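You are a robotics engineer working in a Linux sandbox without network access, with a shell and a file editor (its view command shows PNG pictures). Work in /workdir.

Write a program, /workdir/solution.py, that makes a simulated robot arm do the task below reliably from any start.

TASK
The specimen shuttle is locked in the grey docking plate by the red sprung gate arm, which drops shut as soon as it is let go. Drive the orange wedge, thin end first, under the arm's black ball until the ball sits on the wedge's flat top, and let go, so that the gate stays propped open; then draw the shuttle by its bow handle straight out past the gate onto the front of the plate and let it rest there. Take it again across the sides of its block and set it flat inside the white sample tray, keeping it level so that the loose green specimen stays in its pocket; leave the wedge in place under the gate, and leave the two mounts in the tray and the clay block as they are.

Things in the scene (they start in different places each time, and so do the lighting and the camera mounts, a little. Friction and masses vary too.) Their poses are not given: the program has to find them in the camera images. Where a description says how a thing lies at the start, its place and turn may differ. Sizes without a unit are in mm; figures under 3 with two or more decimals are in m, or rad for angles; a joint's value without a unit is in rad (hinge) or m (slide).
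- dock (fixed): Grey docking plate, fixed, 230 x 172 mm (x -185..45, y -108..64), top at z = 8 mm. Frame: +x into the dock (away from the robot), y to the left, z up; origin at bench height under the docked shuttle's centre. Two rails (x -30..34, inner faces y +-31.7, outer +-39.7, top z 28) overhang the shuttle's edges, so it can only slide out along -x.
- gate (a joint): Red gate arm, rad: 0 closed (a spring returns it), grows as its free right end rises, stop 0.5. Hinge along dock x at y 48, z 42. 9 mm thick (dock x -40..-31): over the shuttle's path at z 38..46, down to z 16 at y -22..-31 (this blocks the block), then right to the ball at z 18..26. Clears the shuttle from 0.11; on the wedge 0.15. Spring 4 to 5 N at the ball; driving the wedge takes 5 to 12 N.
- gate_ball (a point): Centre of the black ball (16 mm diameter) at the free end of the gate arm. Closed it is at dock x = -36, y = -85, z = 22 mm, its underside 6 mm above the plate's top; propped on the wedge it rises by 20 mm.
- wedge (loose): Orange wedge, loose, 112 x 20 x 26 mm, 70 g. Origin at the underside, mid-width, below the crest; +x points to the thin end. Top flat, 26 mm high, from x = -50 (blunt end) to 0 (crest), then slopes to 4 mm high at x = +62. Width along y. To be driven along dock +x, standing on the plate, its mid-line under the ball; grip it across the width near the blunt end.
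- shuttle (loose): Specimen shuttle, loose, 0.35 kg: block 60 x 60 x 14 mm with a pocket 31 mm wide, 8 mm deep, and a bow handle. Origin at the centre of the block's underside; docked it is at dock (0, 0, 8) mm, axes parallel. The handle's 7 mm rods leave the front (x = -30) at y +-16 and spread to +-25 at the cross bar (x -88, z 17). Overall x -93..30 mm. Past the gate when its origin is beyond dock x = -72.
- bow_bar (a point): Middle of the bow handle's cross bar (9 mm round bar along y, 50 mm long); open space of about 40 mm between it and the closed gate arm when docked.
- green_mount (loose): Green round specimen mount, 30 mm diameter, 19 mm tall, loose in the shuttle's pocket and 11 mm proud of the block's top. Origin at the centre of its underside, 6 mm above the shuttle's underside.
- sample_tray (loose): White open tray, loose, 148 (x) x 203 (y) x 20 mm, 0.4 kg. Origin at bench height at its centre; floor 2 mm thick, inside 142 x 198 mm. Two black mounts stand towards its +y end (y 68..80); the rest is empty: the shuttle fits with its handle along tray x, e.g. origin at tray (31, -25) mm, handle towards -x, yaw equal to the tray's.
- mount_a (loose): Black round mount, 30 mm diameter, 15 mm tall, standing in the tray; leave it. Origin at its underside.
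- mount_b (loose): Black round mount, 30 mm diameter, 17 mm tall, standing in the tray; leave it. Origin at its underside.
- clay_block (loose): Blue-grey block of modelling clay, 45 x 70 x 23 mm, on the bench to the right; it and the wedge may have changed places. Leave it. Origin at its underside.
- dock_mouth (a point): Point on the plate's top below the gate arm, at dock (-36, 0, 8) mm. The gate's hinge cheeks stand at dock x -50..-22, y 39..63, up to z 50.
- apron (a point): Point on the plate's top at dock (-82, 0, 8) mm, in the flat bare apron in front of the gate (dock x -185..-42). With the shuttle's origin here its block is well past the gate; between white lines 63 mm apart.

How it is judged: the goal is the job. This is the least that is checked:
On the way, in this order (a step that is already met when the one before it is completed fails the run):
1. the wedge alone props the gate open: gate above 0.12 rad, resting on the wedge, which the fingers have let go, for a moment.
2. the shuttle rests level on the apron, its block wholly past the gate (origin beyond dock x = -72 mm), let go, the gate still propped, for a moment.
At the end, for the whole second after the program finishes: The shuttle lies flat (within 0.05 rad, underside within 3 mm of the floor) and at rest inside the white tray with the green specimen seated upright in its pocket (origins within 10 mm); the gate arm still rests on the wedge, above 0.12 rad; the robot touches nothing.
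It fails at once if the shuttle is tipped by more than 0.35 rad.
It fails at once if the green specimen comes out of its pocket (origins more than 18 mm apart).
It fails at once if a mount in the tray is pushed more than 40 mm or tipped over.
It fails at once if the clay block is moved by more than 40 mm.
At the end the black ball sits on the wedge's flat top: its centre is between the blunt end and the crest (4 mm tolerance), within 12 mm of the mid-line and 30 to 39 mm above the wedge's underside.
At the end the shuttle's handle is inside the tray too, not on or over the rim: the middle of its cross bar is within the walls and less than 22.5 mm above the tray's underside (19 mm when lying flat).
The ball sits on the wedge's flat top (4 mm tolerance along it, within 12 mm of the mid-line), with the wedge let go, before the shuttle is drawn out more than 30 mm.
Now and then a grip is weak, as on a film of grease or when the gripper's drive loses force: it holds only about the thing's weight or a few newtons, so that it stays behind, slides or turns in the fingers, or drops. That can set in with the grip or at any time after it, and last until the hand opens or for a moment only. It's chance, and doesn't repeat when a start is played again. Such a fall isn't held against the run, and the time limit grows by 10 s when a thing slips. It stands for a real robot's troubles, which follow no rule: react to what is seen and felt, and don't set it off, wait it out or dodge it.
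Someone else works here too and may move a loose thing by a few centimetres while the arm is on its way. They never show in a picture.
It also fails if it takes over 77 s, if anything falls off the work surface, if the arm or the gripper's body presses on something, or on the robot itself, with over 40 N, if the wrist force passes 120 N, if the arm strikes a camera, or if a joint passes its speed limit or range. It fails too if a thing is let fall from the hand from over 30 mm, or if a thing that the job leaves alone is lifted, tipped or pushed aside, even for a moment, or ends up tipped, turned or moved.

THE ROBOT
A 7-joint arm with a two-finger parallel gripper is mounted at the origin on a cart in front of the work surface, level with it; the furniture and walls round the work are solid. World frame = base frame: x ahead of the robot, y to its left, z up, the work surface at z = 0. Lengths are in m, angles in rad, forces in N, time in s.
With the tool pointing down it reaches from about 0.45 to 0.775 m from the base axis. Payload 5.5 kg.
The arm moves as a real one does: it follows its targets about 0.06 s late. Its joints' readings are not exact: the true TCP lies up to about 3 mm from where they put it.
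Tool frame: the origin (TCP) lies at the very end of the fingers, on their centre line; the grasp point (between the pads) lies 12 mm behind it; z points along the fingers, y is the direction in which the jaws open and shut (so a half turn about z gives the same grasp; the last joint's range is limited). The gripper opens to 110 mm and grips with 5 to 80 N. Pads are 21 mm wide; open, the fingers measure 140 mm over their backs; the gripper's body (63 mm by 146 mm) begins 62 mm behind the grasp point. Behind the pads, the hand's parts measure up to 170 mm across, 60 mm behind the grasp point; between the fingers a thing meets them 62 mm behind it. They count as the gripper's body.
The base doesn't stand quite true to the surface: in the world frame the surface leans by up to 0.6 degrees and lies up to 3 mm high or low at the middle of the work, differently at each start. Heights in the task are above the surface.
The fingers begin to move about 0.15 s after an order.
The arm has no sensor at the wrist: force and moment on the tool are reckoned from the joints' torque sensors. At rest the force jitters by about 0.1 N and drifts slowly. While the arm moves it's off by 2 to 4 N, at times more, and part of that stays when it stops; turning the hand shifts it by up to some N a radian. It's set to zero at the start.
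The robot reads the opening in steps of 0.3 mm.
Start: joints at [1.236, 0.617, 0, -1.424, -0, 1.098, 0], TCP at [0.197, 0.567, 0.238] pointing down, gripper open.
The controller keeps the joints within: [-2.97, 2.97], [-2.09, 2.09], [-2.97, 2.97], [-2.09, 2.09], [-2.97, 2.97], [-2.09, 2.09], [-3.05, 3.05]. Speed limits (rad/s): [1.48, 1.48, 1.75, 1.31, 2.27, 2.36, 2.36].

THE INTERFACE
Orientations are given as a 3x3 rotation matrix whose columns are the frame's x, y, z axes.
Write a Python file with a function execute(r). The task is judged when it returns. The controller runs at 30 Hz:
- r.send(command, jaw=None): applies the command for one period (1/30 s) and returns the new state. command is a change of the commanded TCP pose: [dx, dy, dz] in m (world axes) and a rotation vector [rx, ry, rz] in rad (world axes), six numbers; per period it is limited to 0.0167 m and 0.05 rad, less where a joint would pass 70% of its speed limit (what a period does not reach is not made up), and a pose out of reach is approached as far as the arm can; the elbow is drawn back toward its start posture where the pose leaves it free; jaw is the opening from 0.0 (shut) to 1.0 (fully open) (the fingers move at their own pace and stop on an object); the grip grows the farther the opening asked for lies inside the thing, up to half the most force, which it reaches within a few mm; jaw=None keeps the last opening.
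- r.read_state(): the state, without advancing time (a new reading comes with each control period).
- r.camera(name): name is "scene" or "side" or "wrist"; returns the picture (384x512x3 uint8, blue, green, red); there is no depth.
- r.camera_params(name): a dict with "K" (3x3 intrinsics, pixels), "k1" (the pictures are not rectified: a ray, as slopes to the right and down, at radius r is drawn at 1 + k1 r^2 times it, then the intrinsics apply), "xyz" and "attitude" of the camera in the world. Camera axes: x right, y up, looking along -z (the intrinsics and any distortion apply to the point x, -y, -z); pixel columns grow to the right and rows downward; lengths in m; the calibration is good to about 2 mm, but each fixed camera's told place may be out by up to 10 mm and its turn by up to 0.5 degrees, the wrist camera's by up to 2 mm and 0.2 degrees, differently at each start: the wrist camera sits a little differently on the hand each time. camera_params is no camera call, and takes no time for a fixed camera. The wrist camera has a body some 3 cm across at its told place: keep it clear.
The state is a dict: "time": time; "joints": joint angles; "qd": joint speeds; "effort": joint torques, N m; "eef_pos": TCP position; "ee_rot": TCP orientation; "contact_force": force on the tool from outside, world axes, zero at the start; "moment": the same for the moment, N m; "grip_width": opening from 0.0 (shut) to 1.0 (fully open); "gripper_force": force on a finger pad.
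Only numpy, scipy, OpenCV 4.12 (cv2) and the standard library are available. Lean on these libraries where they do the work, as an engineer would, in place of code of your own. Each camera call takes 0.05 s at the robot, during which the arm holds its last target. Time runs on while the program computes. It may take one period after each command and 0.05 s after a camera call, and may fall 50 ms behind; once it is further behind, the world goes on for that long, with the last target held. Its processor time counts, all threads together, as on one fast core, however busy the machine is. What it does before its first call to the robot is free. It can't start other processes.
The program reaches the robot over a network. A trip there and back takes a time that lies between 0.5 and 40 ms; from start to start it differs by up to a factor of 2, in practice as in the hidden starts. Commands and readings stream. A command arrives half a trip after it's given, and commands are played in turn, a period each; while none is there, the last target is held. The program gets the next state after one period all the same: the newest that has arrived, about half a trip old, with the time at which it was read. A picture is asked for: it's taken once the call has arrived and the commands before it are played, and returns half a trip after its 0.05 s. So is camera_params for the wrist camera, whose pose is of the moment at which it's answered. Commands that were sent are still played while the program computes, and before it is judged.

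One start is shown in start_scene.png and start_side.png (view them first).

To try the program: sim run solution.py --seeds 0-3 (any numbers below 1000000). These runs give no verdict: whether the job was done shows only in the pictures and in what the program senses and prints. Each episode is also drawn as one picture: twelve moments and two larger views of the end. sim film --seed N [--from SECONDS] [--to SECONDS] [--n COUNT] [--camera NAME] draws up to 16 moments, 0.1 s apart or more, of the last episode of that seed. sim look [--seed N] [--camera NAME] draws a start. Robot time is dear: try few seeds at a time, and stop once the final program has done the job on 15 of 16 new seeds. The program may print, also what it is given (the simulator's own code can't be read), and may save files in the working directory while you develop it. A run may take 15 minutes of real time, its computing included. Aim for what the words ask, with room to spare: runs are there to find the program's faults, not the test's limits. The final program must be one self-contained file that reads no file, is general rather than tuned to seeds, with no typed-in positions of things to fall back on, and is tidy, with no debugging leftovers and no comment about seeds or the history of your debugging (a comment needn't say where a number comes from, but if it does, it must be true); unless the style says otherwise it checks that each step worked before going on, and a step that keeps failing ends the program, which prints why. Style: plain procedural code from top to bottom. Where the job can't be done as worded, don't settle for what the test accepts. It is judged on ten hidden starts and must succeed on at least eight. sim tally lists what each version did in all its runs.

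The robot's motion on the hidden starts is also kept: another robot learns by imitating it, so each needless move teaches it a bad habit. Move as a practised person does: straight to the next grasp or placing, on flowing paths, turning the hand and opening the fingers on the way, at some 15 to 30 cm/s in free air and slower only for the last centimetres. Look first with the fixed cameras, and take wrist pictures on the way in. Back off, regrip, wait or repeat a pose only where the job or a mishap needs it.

View /workdir/start_scene.png

View /workdir/start_side.png

```bash
cd /workdir; ls -la; sim --help; sim run --help; sim look --help; sim film --help; nproc; python3 -c "import matplotlib; print('mpl')"
```

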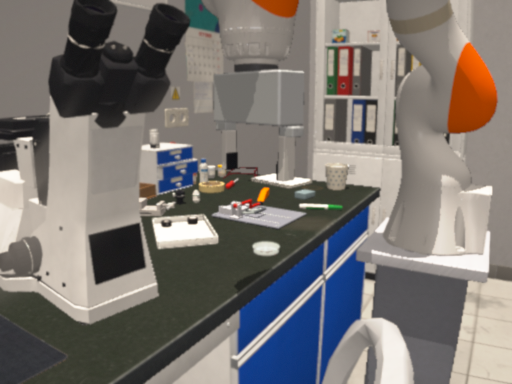

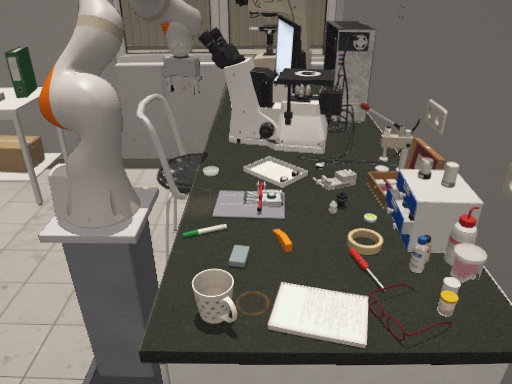

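```text
total 556
drwxr-xr-x  3 agent agent   4096 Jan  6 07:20 .
drwxr-xr-x 23 root  root    4096 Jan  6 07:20 ..
drwxr-xr-x  2 agent agent   4096 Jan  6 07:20 pics
-rw-r--r--  1 agent agent 238886 Jan  1  1970 start_scene.png
-rw-r--r--  1 agent agent 311443 Jan  1  1970 start_side.png
usage: sim [-h] {run,look,film,tally} ...

positional arguments:
  {run,look,film,tally}

options:
  -h, --help            show this help message and exit
usage: sim run [-h] [--seeds SEEDS] [--film] program

positional arguments:
  program

options:
  -h, --help     show this help message and exit
  --seeds SEEDS
  --film
usage: sim look [-h] [--seed SEED] [--camera CAMERA]

options:
  -h, --help       show this help message and exit
  --seed SEED
  --camera CAMERA
usage: sim film [-h] [--seed SEED] [--from START] [--to STOP] [--n N]
                [--camera CAMERA]

options:
  -h, --help       show this help message and exit
  --seed SEED
  --from START
  --to STOP
  --n N
  --camera CAMERA
4
Traceback (most recent call last):
  File "<string>", line 1, in <module>
    import matplotlib; print('mpl')
    ^^^^^^^^^^^^^^^^^
ModuleNotFoundError: No module named 'matplotlib'
```

```bash
cd /workdir; for s in 1 2; do for c in side wrist; do sim look --seed $s --camera $c; done; done; ls pics; sim tally; python3 -c "import cv2,scipy,numpy,sys;print(cv2.__version__,scipy.__version__,numpy.__version__,sys.version)"
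```

```text
picture: /workdir/pics/look_1.png
picture: /workdir/pics/look_2.png
picture: /workdir/pics/look_3.png
picture: /workdir/pics/look_4.png
look_1.png
look_2.png
look_3.png
look_4.png
no runs yet
4.12.0 1.16.1 2.3.5 3.13.15 (main, Aug  5 2026, 12:25:43) [GCC 15.3.0]
```

View /workdir/pics/look_1.png

View /workdir/pics/look_2.png

View /workdir/pics/look_3.png

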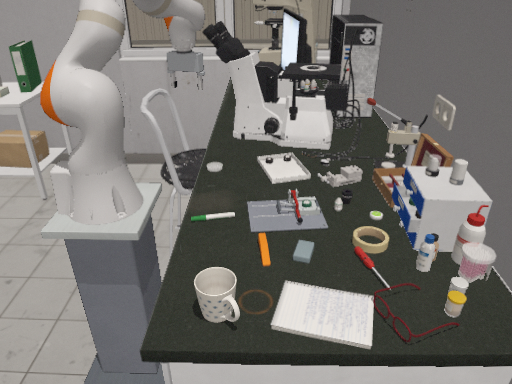

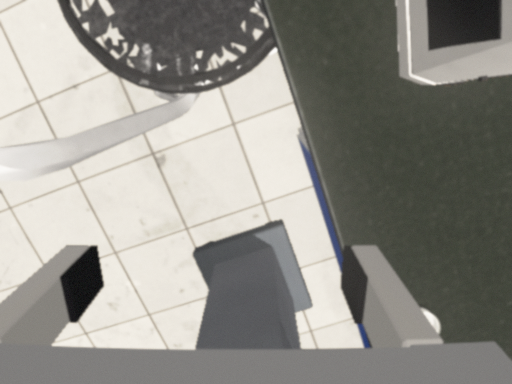

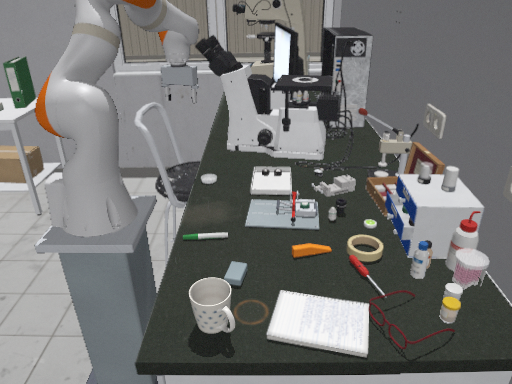

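```bash
cd /workdir; mkdir -p d; cat > probe0.py <<'E'
import numpy as np, cv2, pickle, os, time
def execute(r):
    np.set_printoptions(precision=4,suppress=True)
    n=len([f for f in os.listdir('/workdir/d') if f.startswith('p0_')])
    out={}
    s=r.read_state()
    for c in ('scene','side','wrist'):
        out[c]=(r.camera(c),r.camera_params(c))
        if n<2: print(c,out[c][1])
    out['s']=s
    if n<1: print(s)
    print(n,r.read_state()['time'])
    pickle.dump(out,open(f'/workdir/d/p0_{n}.pkl','wb'))
E
sim run probe0.py --seeds 0-11; ls d pics
```

```text
seed 0: ran (1.54 s)
  peaks (forces smoothed over 0.04 s; joint_speed as a share of its limit): {'wrist_N': 0.03, 'joint_speed': 0.0}
  printed:
    scene {'K': array([[431.0201,   0.    , 249.4247],
           [  0.    , 431.0201, 192.5584],
           [  0.    ,   0.    ,   1.    ]]), 'k1': -0.16531324311403905, 'xyz': array([-0.1147,  1.0826,  0.3502]), 'attitude': array([[-0.8812,  0.0887, -0.4643],
           [-0.4719, -0.2209,  0.8535],
           [-0.0268,  0.9713,  0.2365]])}
    side {'K': array([[408.2207,   0.    , 252.43  ],
           [  0.    , 408.2207, 191.9295],
           [  0.    ,   0.    ,   1.    ]]), 'k1': -0.04693846739753241, 'xyz': array([ 0.5116, -1.1509,  0.6488]), 'attitude': array([[ 0.9997,  0.0164,  0.0196],
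           [ 0.0102,  0.4492, -0.8934],
           [-0.0235,  0.8933,  0.4488]])}
    wrist {'K': array([[343.7061,   0.    , 258.7748],
           [  0.    , 343.7061, 191.638 ],
           [  0.    ,   0.    ,   1.    ]]), 'k1': -0.06506634697365583, 'xyz': array([0.2387, 0.6343, 0.3753]), 'attitude': array([[ 0.944 ,  0.3143,  0.1   ],
           [-0.3299,  0.8988,  0.2888],
           [ 0.0009, -0.3057,  0.9521]])}
    {'time': 0.0, 'joints': array([ 1.236 ,  0.6173,  0.    , -1.4244,  0.    ,  1.0983,  0.    ]), 'qd': array([-0.0029, -0.001 , -0.0023,  0.0004,  0.0015,  0.0048,  0.0005]), 'effort': array([ -0.1831, -60.2613,  -0.5078,  24.6662,  -0.6449,   0.0113,
             0.0523]), 'eef_pos': array([0.1972, 0.5667, 0.2375]), 'ee_rot': array([[-0.3286, -0.9445,  0.0005],
           [-0.9445,  0.3286,  0.0015],
           [-0.0016,  0.    , -1.    ]]), 'contact_force': array([0., 0., 0.]), 'moment': array([-0.0018, -0.0011, -0.0026]), 'gripper_force': 0.0, 'grip_width': 1.000398190045249}
    0 0.2333
seed 1: ran (1.55 s)
  peaks (forces smoothed over 0.04 s; joint_speed as a share of its limit): {'wrist_N': 0.02, 'joint_speed': 0.0}
  printed:
    scene {'K': array([[431.0201,   0.    , 249.4247],
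           [  0.    , 431.0201, 192.5584],
           [  0.    ,   0.    ,   1.    ]]), 'k1': -0.16531324311403905, 'xyz': array([-0.094 ,  1.1042,  0.3445]), 'attitude': array([[-0.8655,  0.1212, -0.486 ],
           [-0.5009, -0.2063,  0.8406],
           [ 0.0017,  0.971 ,  0.2392]])}
    side {'K': array([[408.2207,   0.    , 252.43  ],
           [  0.    , 408.2207, 191.9295],
           [  0.    ,   0.    ,   1.    ]]), 'k1': -0.04693846739753241, 'xyz': array([ 0.5348, -1.1423,  0.6766]), 'attitude': array([[ 0.9994,  0.0043,  0.0336],
           [ 0.0273,  0.4853, -0.8739],
           [-0.02  ,  0.8744,  0.4849]])}
    wrist {'K': array([[343.7061,   0.    , 258.7748],
           [  0.    , 343.7061, 191.638 ],
           [  0.    ,   0.    ,   1.    ]]), 'k1': -0.06506634697365583, 'xyz': array([0.2387, 0.6343, 0.3753]), 'attitude': array([[ 0.944 ,  0.3143,  0.1   ],
           [-0.3299,  0.8988,  0.2888],
           [ 0.0009, -0.3057,  0.9521]])}
    {'time': 0.0, 'joints': array([ 1.236 ,  0.6173,  0.    , -1.4244,  0.    ,  1.0983, -0.    ]), 'qd': array([-0.0023, -0.0002,  0.0028,  0.0024,  0.002 ,  0.0018,  0.0011]), 'effort': array([ -0.5171, -59.9157,  -0.6409,  24.8686,  -0.6141,   0.0045,
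             0.0514]), 'eef_pos': array([0.1972, 0.5667, 0.2375]), 'ee_rot': array([[-0.3286, -0.9445,  0.0005],
           [-0.9445,  0.3286,  0.0015],
           [-0.0016,  0.    , -1.    ]]), 'contact_force': array([0., 0., 0.]), 'moment': array([ 0.0026, -0.006 ,  0.0018]), 'gripper_force': 0.0, 'grip_width': 1.000398190045249}
    0 0.2417
seed 2: ran (1.54 s)
  peaks (forces smoothed over 0.04 s; joint_speed as a share of its limit): {'wrist_N': 0.02, 'joint_speed': 0.0}
  printed:
    scene {'K': array([[431.0201,   0.    , 249.4247],
           [  0.    , 431.0201, 192.5584],
           [  0.    ,   0.    ,   1.    ]]), 'k1': -0.16531324311403905, 'xyz': array([-0.1213,  1.085 ,  0.3518]), 'attitude': array([[-0.8705,  0.1183, -0.4778],
           [-0.4922, -0.2159,  0.8433],
           [-0.0034,  0.9692,  0.2462]])}
    side {'K': array([[408.2207,   0.    , 252.43  ],
           [  0.    , 408.2207, 191.9295],
           [  0.    ,   0.    ,   1.    ]]), 'k1': -0.04693846739753241, 'xyz': array([ 0.5342, -1.1499,  0.6635]), 'attitude': array([[ 0.9998,  0.002 ,  0.0195],
           [ 0.0165,  0.4444, -0.8957],
           [-0.0105,  0.8958,  0.4443]])}
    wrist {'K': array([[343.7061,   0.    , 258.7748],
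           [  0.    , 343.7061, 191.638 ],
           [  0.    ,   0.    ,   1.    ]]), 'k1': -0.06506634697365583, 'xyz': array([0.2387, 0.6343, 0.3753]), 'attitude': array([[ 0.944 ,  0.3143,  0.1   ],
           [-0.3299,  0.8988,  0.2888],
           [ 0.0009, -0.3057,  0.9521]])}
    {'time': 0.0, 'joints': array([ 1.236 ,  0.6173,  0.    , -1.4244, -0.    ,  1.0983,  0.    ]), 'qd': array([ 0.0019,  0.0012,  0.0014, -0.0023,  0.0016,  0.0009,  0.0002]), 'effort': array([ -0.1025, -60.3222,  -0.5258,  24.6353,  -0.6246,   0.0218,
            -0.0092]), 'eef_pos': array([0.1972, 0.5667, 0.2375]), 'ee_rot': array([[-0.3286, -0.9445,  0.0005],
           [-0.9445,  0.3286,  0.0015],
           [-0.0016, -0.    , -1.    ]]), 'contact_force': array([0., 0., 0.]), 'moment': array([ 0.0007,  0.0034, -0.0019]), 'gripper_force': 0.0, 'grip_width': 1.000398190045249}
    0 0.2333
seed 3: ran (1.55 s)
  peaks (forces smoothed over 0.04 s; joint_speed as a share of its limit): {'wrist_N': 0.03, 'joint_speed': 0.0}
  printed:
    scene {'K': array([[431.0201,   0.    , 249.4247],
           [  0.    , 431.0201, 192.5584],
           [  0.    ,   0.    ,   1.    ]]), 'k1': -0.16531324311403905, 'xyz': array([-0.1133,  1.099 ,  0.3454]), 'attitude': array([[-0.8663,  0.1217, -0.4845],
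           [-0.4994, -0.1875,  0.8458],
           [ 0.0121,  0.9747,  0.2232]])}
    side {'K': array([[408.2207,   0.    , 252.43  ],
           [  0.    , 408.2207, 191.9295],
           [  0.    ,   0.    ,   1.    ]]), 'k1': -0.04693846739753241, 'xyz': array([ 0.5044, -1.1478,  0.6639]), 'attitude': array([[ 0.9992, -0.0401, -0.001 ],
           [ 0.0179,  0.4684, -0.8833],
           [ 0.0359,  0.8826,  0.4688]])}
    wrist {'K': array([[343.7061,   0.    , 258.7748],
           [  0.    , 343.7061, 191.638 ],
           [  0.    ,   0.    ,   1.    ]]), 'k1': -0.06506634697365583, 'xyz': array([0.2387, 0.6343, 0.3753]), 'attitude': array([[ 0.944 ,  0.3143,  0.1   ],
           [-0.3299,  0.8988,  0.2888],
           [ 0.0009, -0.3057,  0.9521]])}
    {'time': 0.0, 'joints': array([ 1.236 ,  0.6173, -0.    , -1.4244,  0.    ,  1.0983,  0.    ]), 'qd': array([ 0.0003,  0.0015, -0.0006, -0.0016, -0.0002, -0.0015, -0.0001]), 'effort': array([  0.5   , -60.2567,  -0.2291,  24.6012,  -0.5988,   0.0507,
             0.0632]), 'eef_pos': array([0.1972, 0.5667, 0.2375]), 'ee_rot': array([[-0.3286, -0.9445,  0.0005],
           [-0.9445,  0.3286,  0.0015],
           [-0.0016,  0.    , -1.    ]]), 'contact_force': array([0., 0., 0.]), 'moment': array([-0.0017, -0.0024, -0.0037]), 'gripper_force': 0.0, 'grip_width': 1.000398190045249}
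    0 0.2417
seed 4: ran (1.57 s)
  peaks (forces smoothed over 0.04 s; joint_speed as a share of its limit): {'wrist_N': 0.03, 'joint_speed': 0.0}
  printed:
    scene {'K': array([[431.0201,   0.    , 249.4247],
           [  0.    , 431.0201, 192.5584],
           [  0.    ,   0.    ,   1.    ]]), 'k1': -0.16531324311403905, 'xyz': array([-0.1016,  1.1102,  0.3701]), 'attitude': array([[-0.8699,  0.1356, -0.4742],
           [-0.4929, -0.2085,  0.8447],
           [ 0.0157,  0.9686,  0.2482]])}
    side {'K': array([[408.2207,   0.    , 252.43  ],
           [  0.    , 408.2207, 191.9295],
           [  0.    ,   0.    ,   1.    ]]), 'k1': -0.04693846739753241, 'xyz': array([ 0.522 , -1.1416,  0.6819]), 'attitude': array([[ 0.9996, -0.0219,  0.0159],
           [ 0.0243,  0.4669, -0.884 ],
           [ 0.0119,  0.884 ,  0.4673]])}
    wrist {'K': array([[343.7061,   0.    , 258.7748],
           [  0.    , 343.7061, 191.638 ],
           [  0.    ,   0.    ,   1.    ]]), 'k1': -0.06506634697365583, 'xyz': array([0.2387, 0.6343, 0.3753]), 'attitude': array([[ 0.944 ,  0.3143,  0.1   ],
           [-0.3299,  0.8988,  0.2888],
           [ 0.0009, -0.3057,  0.9521]])}
    1 0.2583
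seed 5: ran (1.58 s)
  peaks (forces smoothed over 0.04 s; joint_speed as a share of its limit): {'wrist_N': 0.04, 'joint_speed': 0.0}
  printed:
    scene {'K': array([[431.0201,   0.    , 249.4247],
           [  0.    , 431.0201, 192.5584],
           [  0.    ,   0.    ,   1.    ]]), 'k1': -0.16531324311403905, 'xyz': array([-0.1059,  1.1117,  0.3497]), 'attitude': array([[-0.8634,  0.0957, -0.4954],
           [-0.5043, -0.1916,  0.842 ],
           [-0.0143,  0.9768,  0.2137]])}
    side {'K': array([[408.2207,   0.    , 252.43  ],
           [  0.    , 408.2207, 191.9295],
           [  0.    ,   0.    ,   1.    ]]), 'k1': -0.04693846739753241, 'xyz': array([ 0.5381, -1.1589,  0.6534]), 'attitude': array([[ 0.9992, -0.0011,  0.0406],
           [ 0.0368,  0.4442, -0.8952],
           [-0.017 ,  0.8959,  0.4439]])}
    wrist {'K': array([[343.7061,   0.    , 258.7748],
           [  0.    , 343.7061, 191.638 ],
           [  0.    ,   0.    ,   1.    ]]), 'k1': -0.06506634697365583, 'xyz': array([0.2387, 0.6343, 0.3753]), 'attitude': array([[ 0.944 ,  0.3143,  0.1   ],
           [-0.3299,  0.8988,  0.2888],
           [ 0.0009, -0.3057,  0.9521]])}
    1 0.2667
seed 6: ran (1.57 s)
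  peaks (forces smoothed over 0.04 s; joint_speed as a share of its limit): {'wrist_N': 0.03, 'joint_speed': 0.0}
  printed:
    scene {'K': array([[431.0201,   0.    , 249.4247],
           [  0.    , 431.0201, 192.5584],
           [  0.    ,   0.    ,   1.    ]]), 'k1': -0.16531324311403905, 'xyz': array([-0.0934,  1.1151,  0.3748]), 'attitude': array([[-0.8734,  0.0983, -0.477 ],
           [-0.4866, -0.2136,  0.8471],
           [-0.0186,  0.972 ,  0.2344]])}
    side {'K': array([[408.2207,   0.    , 252.43  ],
           [  0.    , 408.2207, 191.9295],
           [  0.    ,   0.    ,   1.    ]]), 'k1': -0.04693846739753241, 'xyz': array([ 0.5175, -1.1497,  0.6803]), 'attitude': array([[ 0.9999, -0.0085,  0.0135],
           [ 0.0159,  0.4636, -0.8859],
           [ 0.0013,  0.886 ,  0.4636]])}
    wrist {'K': array([[343.7061,   0.    , 258.7748],
           [  0.    , 343.7061, 191.638 ],
           [  0.    ,   0.    ,   1.    ]]), 'k1': -0.06506634697365583, 'xyz': array([0.2387, 0.6343, 0.3753]), 'attitude': array([[ 0.944 ,  0.3143,  0.1   ],
           [-0.3299,  0.8988,  0.2888],
           [ 0.0009, -0.3057,  0.9521]])}
    1 0.2583
seed 7: ran (1.59 s)
  peaks (forces smoothed over 0.04 s; joint_speed as a share of its limit): {'wrist_N': 0.02, 'joint_speed': 0.0}
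  printed:
    scene {'K': array([[431.0201,   0.    , 249.4247],
           [  0.    , 431.0201, 192.5584],
           [  0.    ,   0.    ,   1.    ]]), 'k1': -0.16531324311403905, 'xyz': array([-0.1314,  1.0917,  0.3431]), 'attitude': array([[-0.8662,  0.0896, -0.4916],
           [-0.4993, -0.1932,  0.8446],
           [-0.0193,  0.9771,  0.2121]])}
    side {'K': array([[408.2207,   0.    , 252.43  ],
           [  0.    , 408.2207, 191.9295],
           [  0.    ,   0.    ,   1.    ]]), 'k1': -0.04693846739753241, 'xyz': array([ 0.5093, -1.1693,  0.6412]), 'attitude': array([[ 0.9992, -0.0355,  0.0187],
           [ 0.0324,  0.4349, -0.8999],
           [ 0.0238,  0.8998,  0.4357]])}
    wrist {'K': array([[343.7061,   0.    , 258.7748],
           [  0.    , 343.7061, 191.638 ],
           [  0.    ,   0.    ,   1.    ]]), 'k1': -0.06506634697365583, 'xyz': array([0.2387, 0.6343, 0.3753]), 'attitude': array([[ 0.944 ,  0.3143,  0.1   ],
           [-0.3299,  0.8988,  0.2888],
           [ 0.0009, -0.3057,  0.9521]])}
    1 0.275
seed 8: ran (1.59 s)
  peaks (forces smoothed over 0.04 s; joint_speed as a share of its limit): {'wrist_N': 0.03, 'joint_speed': 0.0}
  printed:
    2 0.275
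seed 9: ran (1.54 s)
  peaks (forces smoothed over 0.04 s; joint_speed as a share of its limit): {'wrist_N': 0.03, 'joint_speed': 0.0}
  printed:
    2 0.2333
seed 10: ran (1.54 s)
  peaks (forces smoothed over 0.04 s; joint_speed as a share of its limit): {'wrist_N': 0.02, 'joint_speed': 0.0}
  printed:
    2 0.2333
seed 11: ran (1.56 s)
  peaks (forces smoothed over 0.04 s; joint_speed as a share of its limit): {'wrist_N': 0.02, 'joint_speed': 0.0}
  printed:
    2 0.25
12 run
d:
p0_0.pkl
p0_1.pkl
p0_2.pkl

pics:
look_1.png
look_2.png
look_3.png
look_4.png
```

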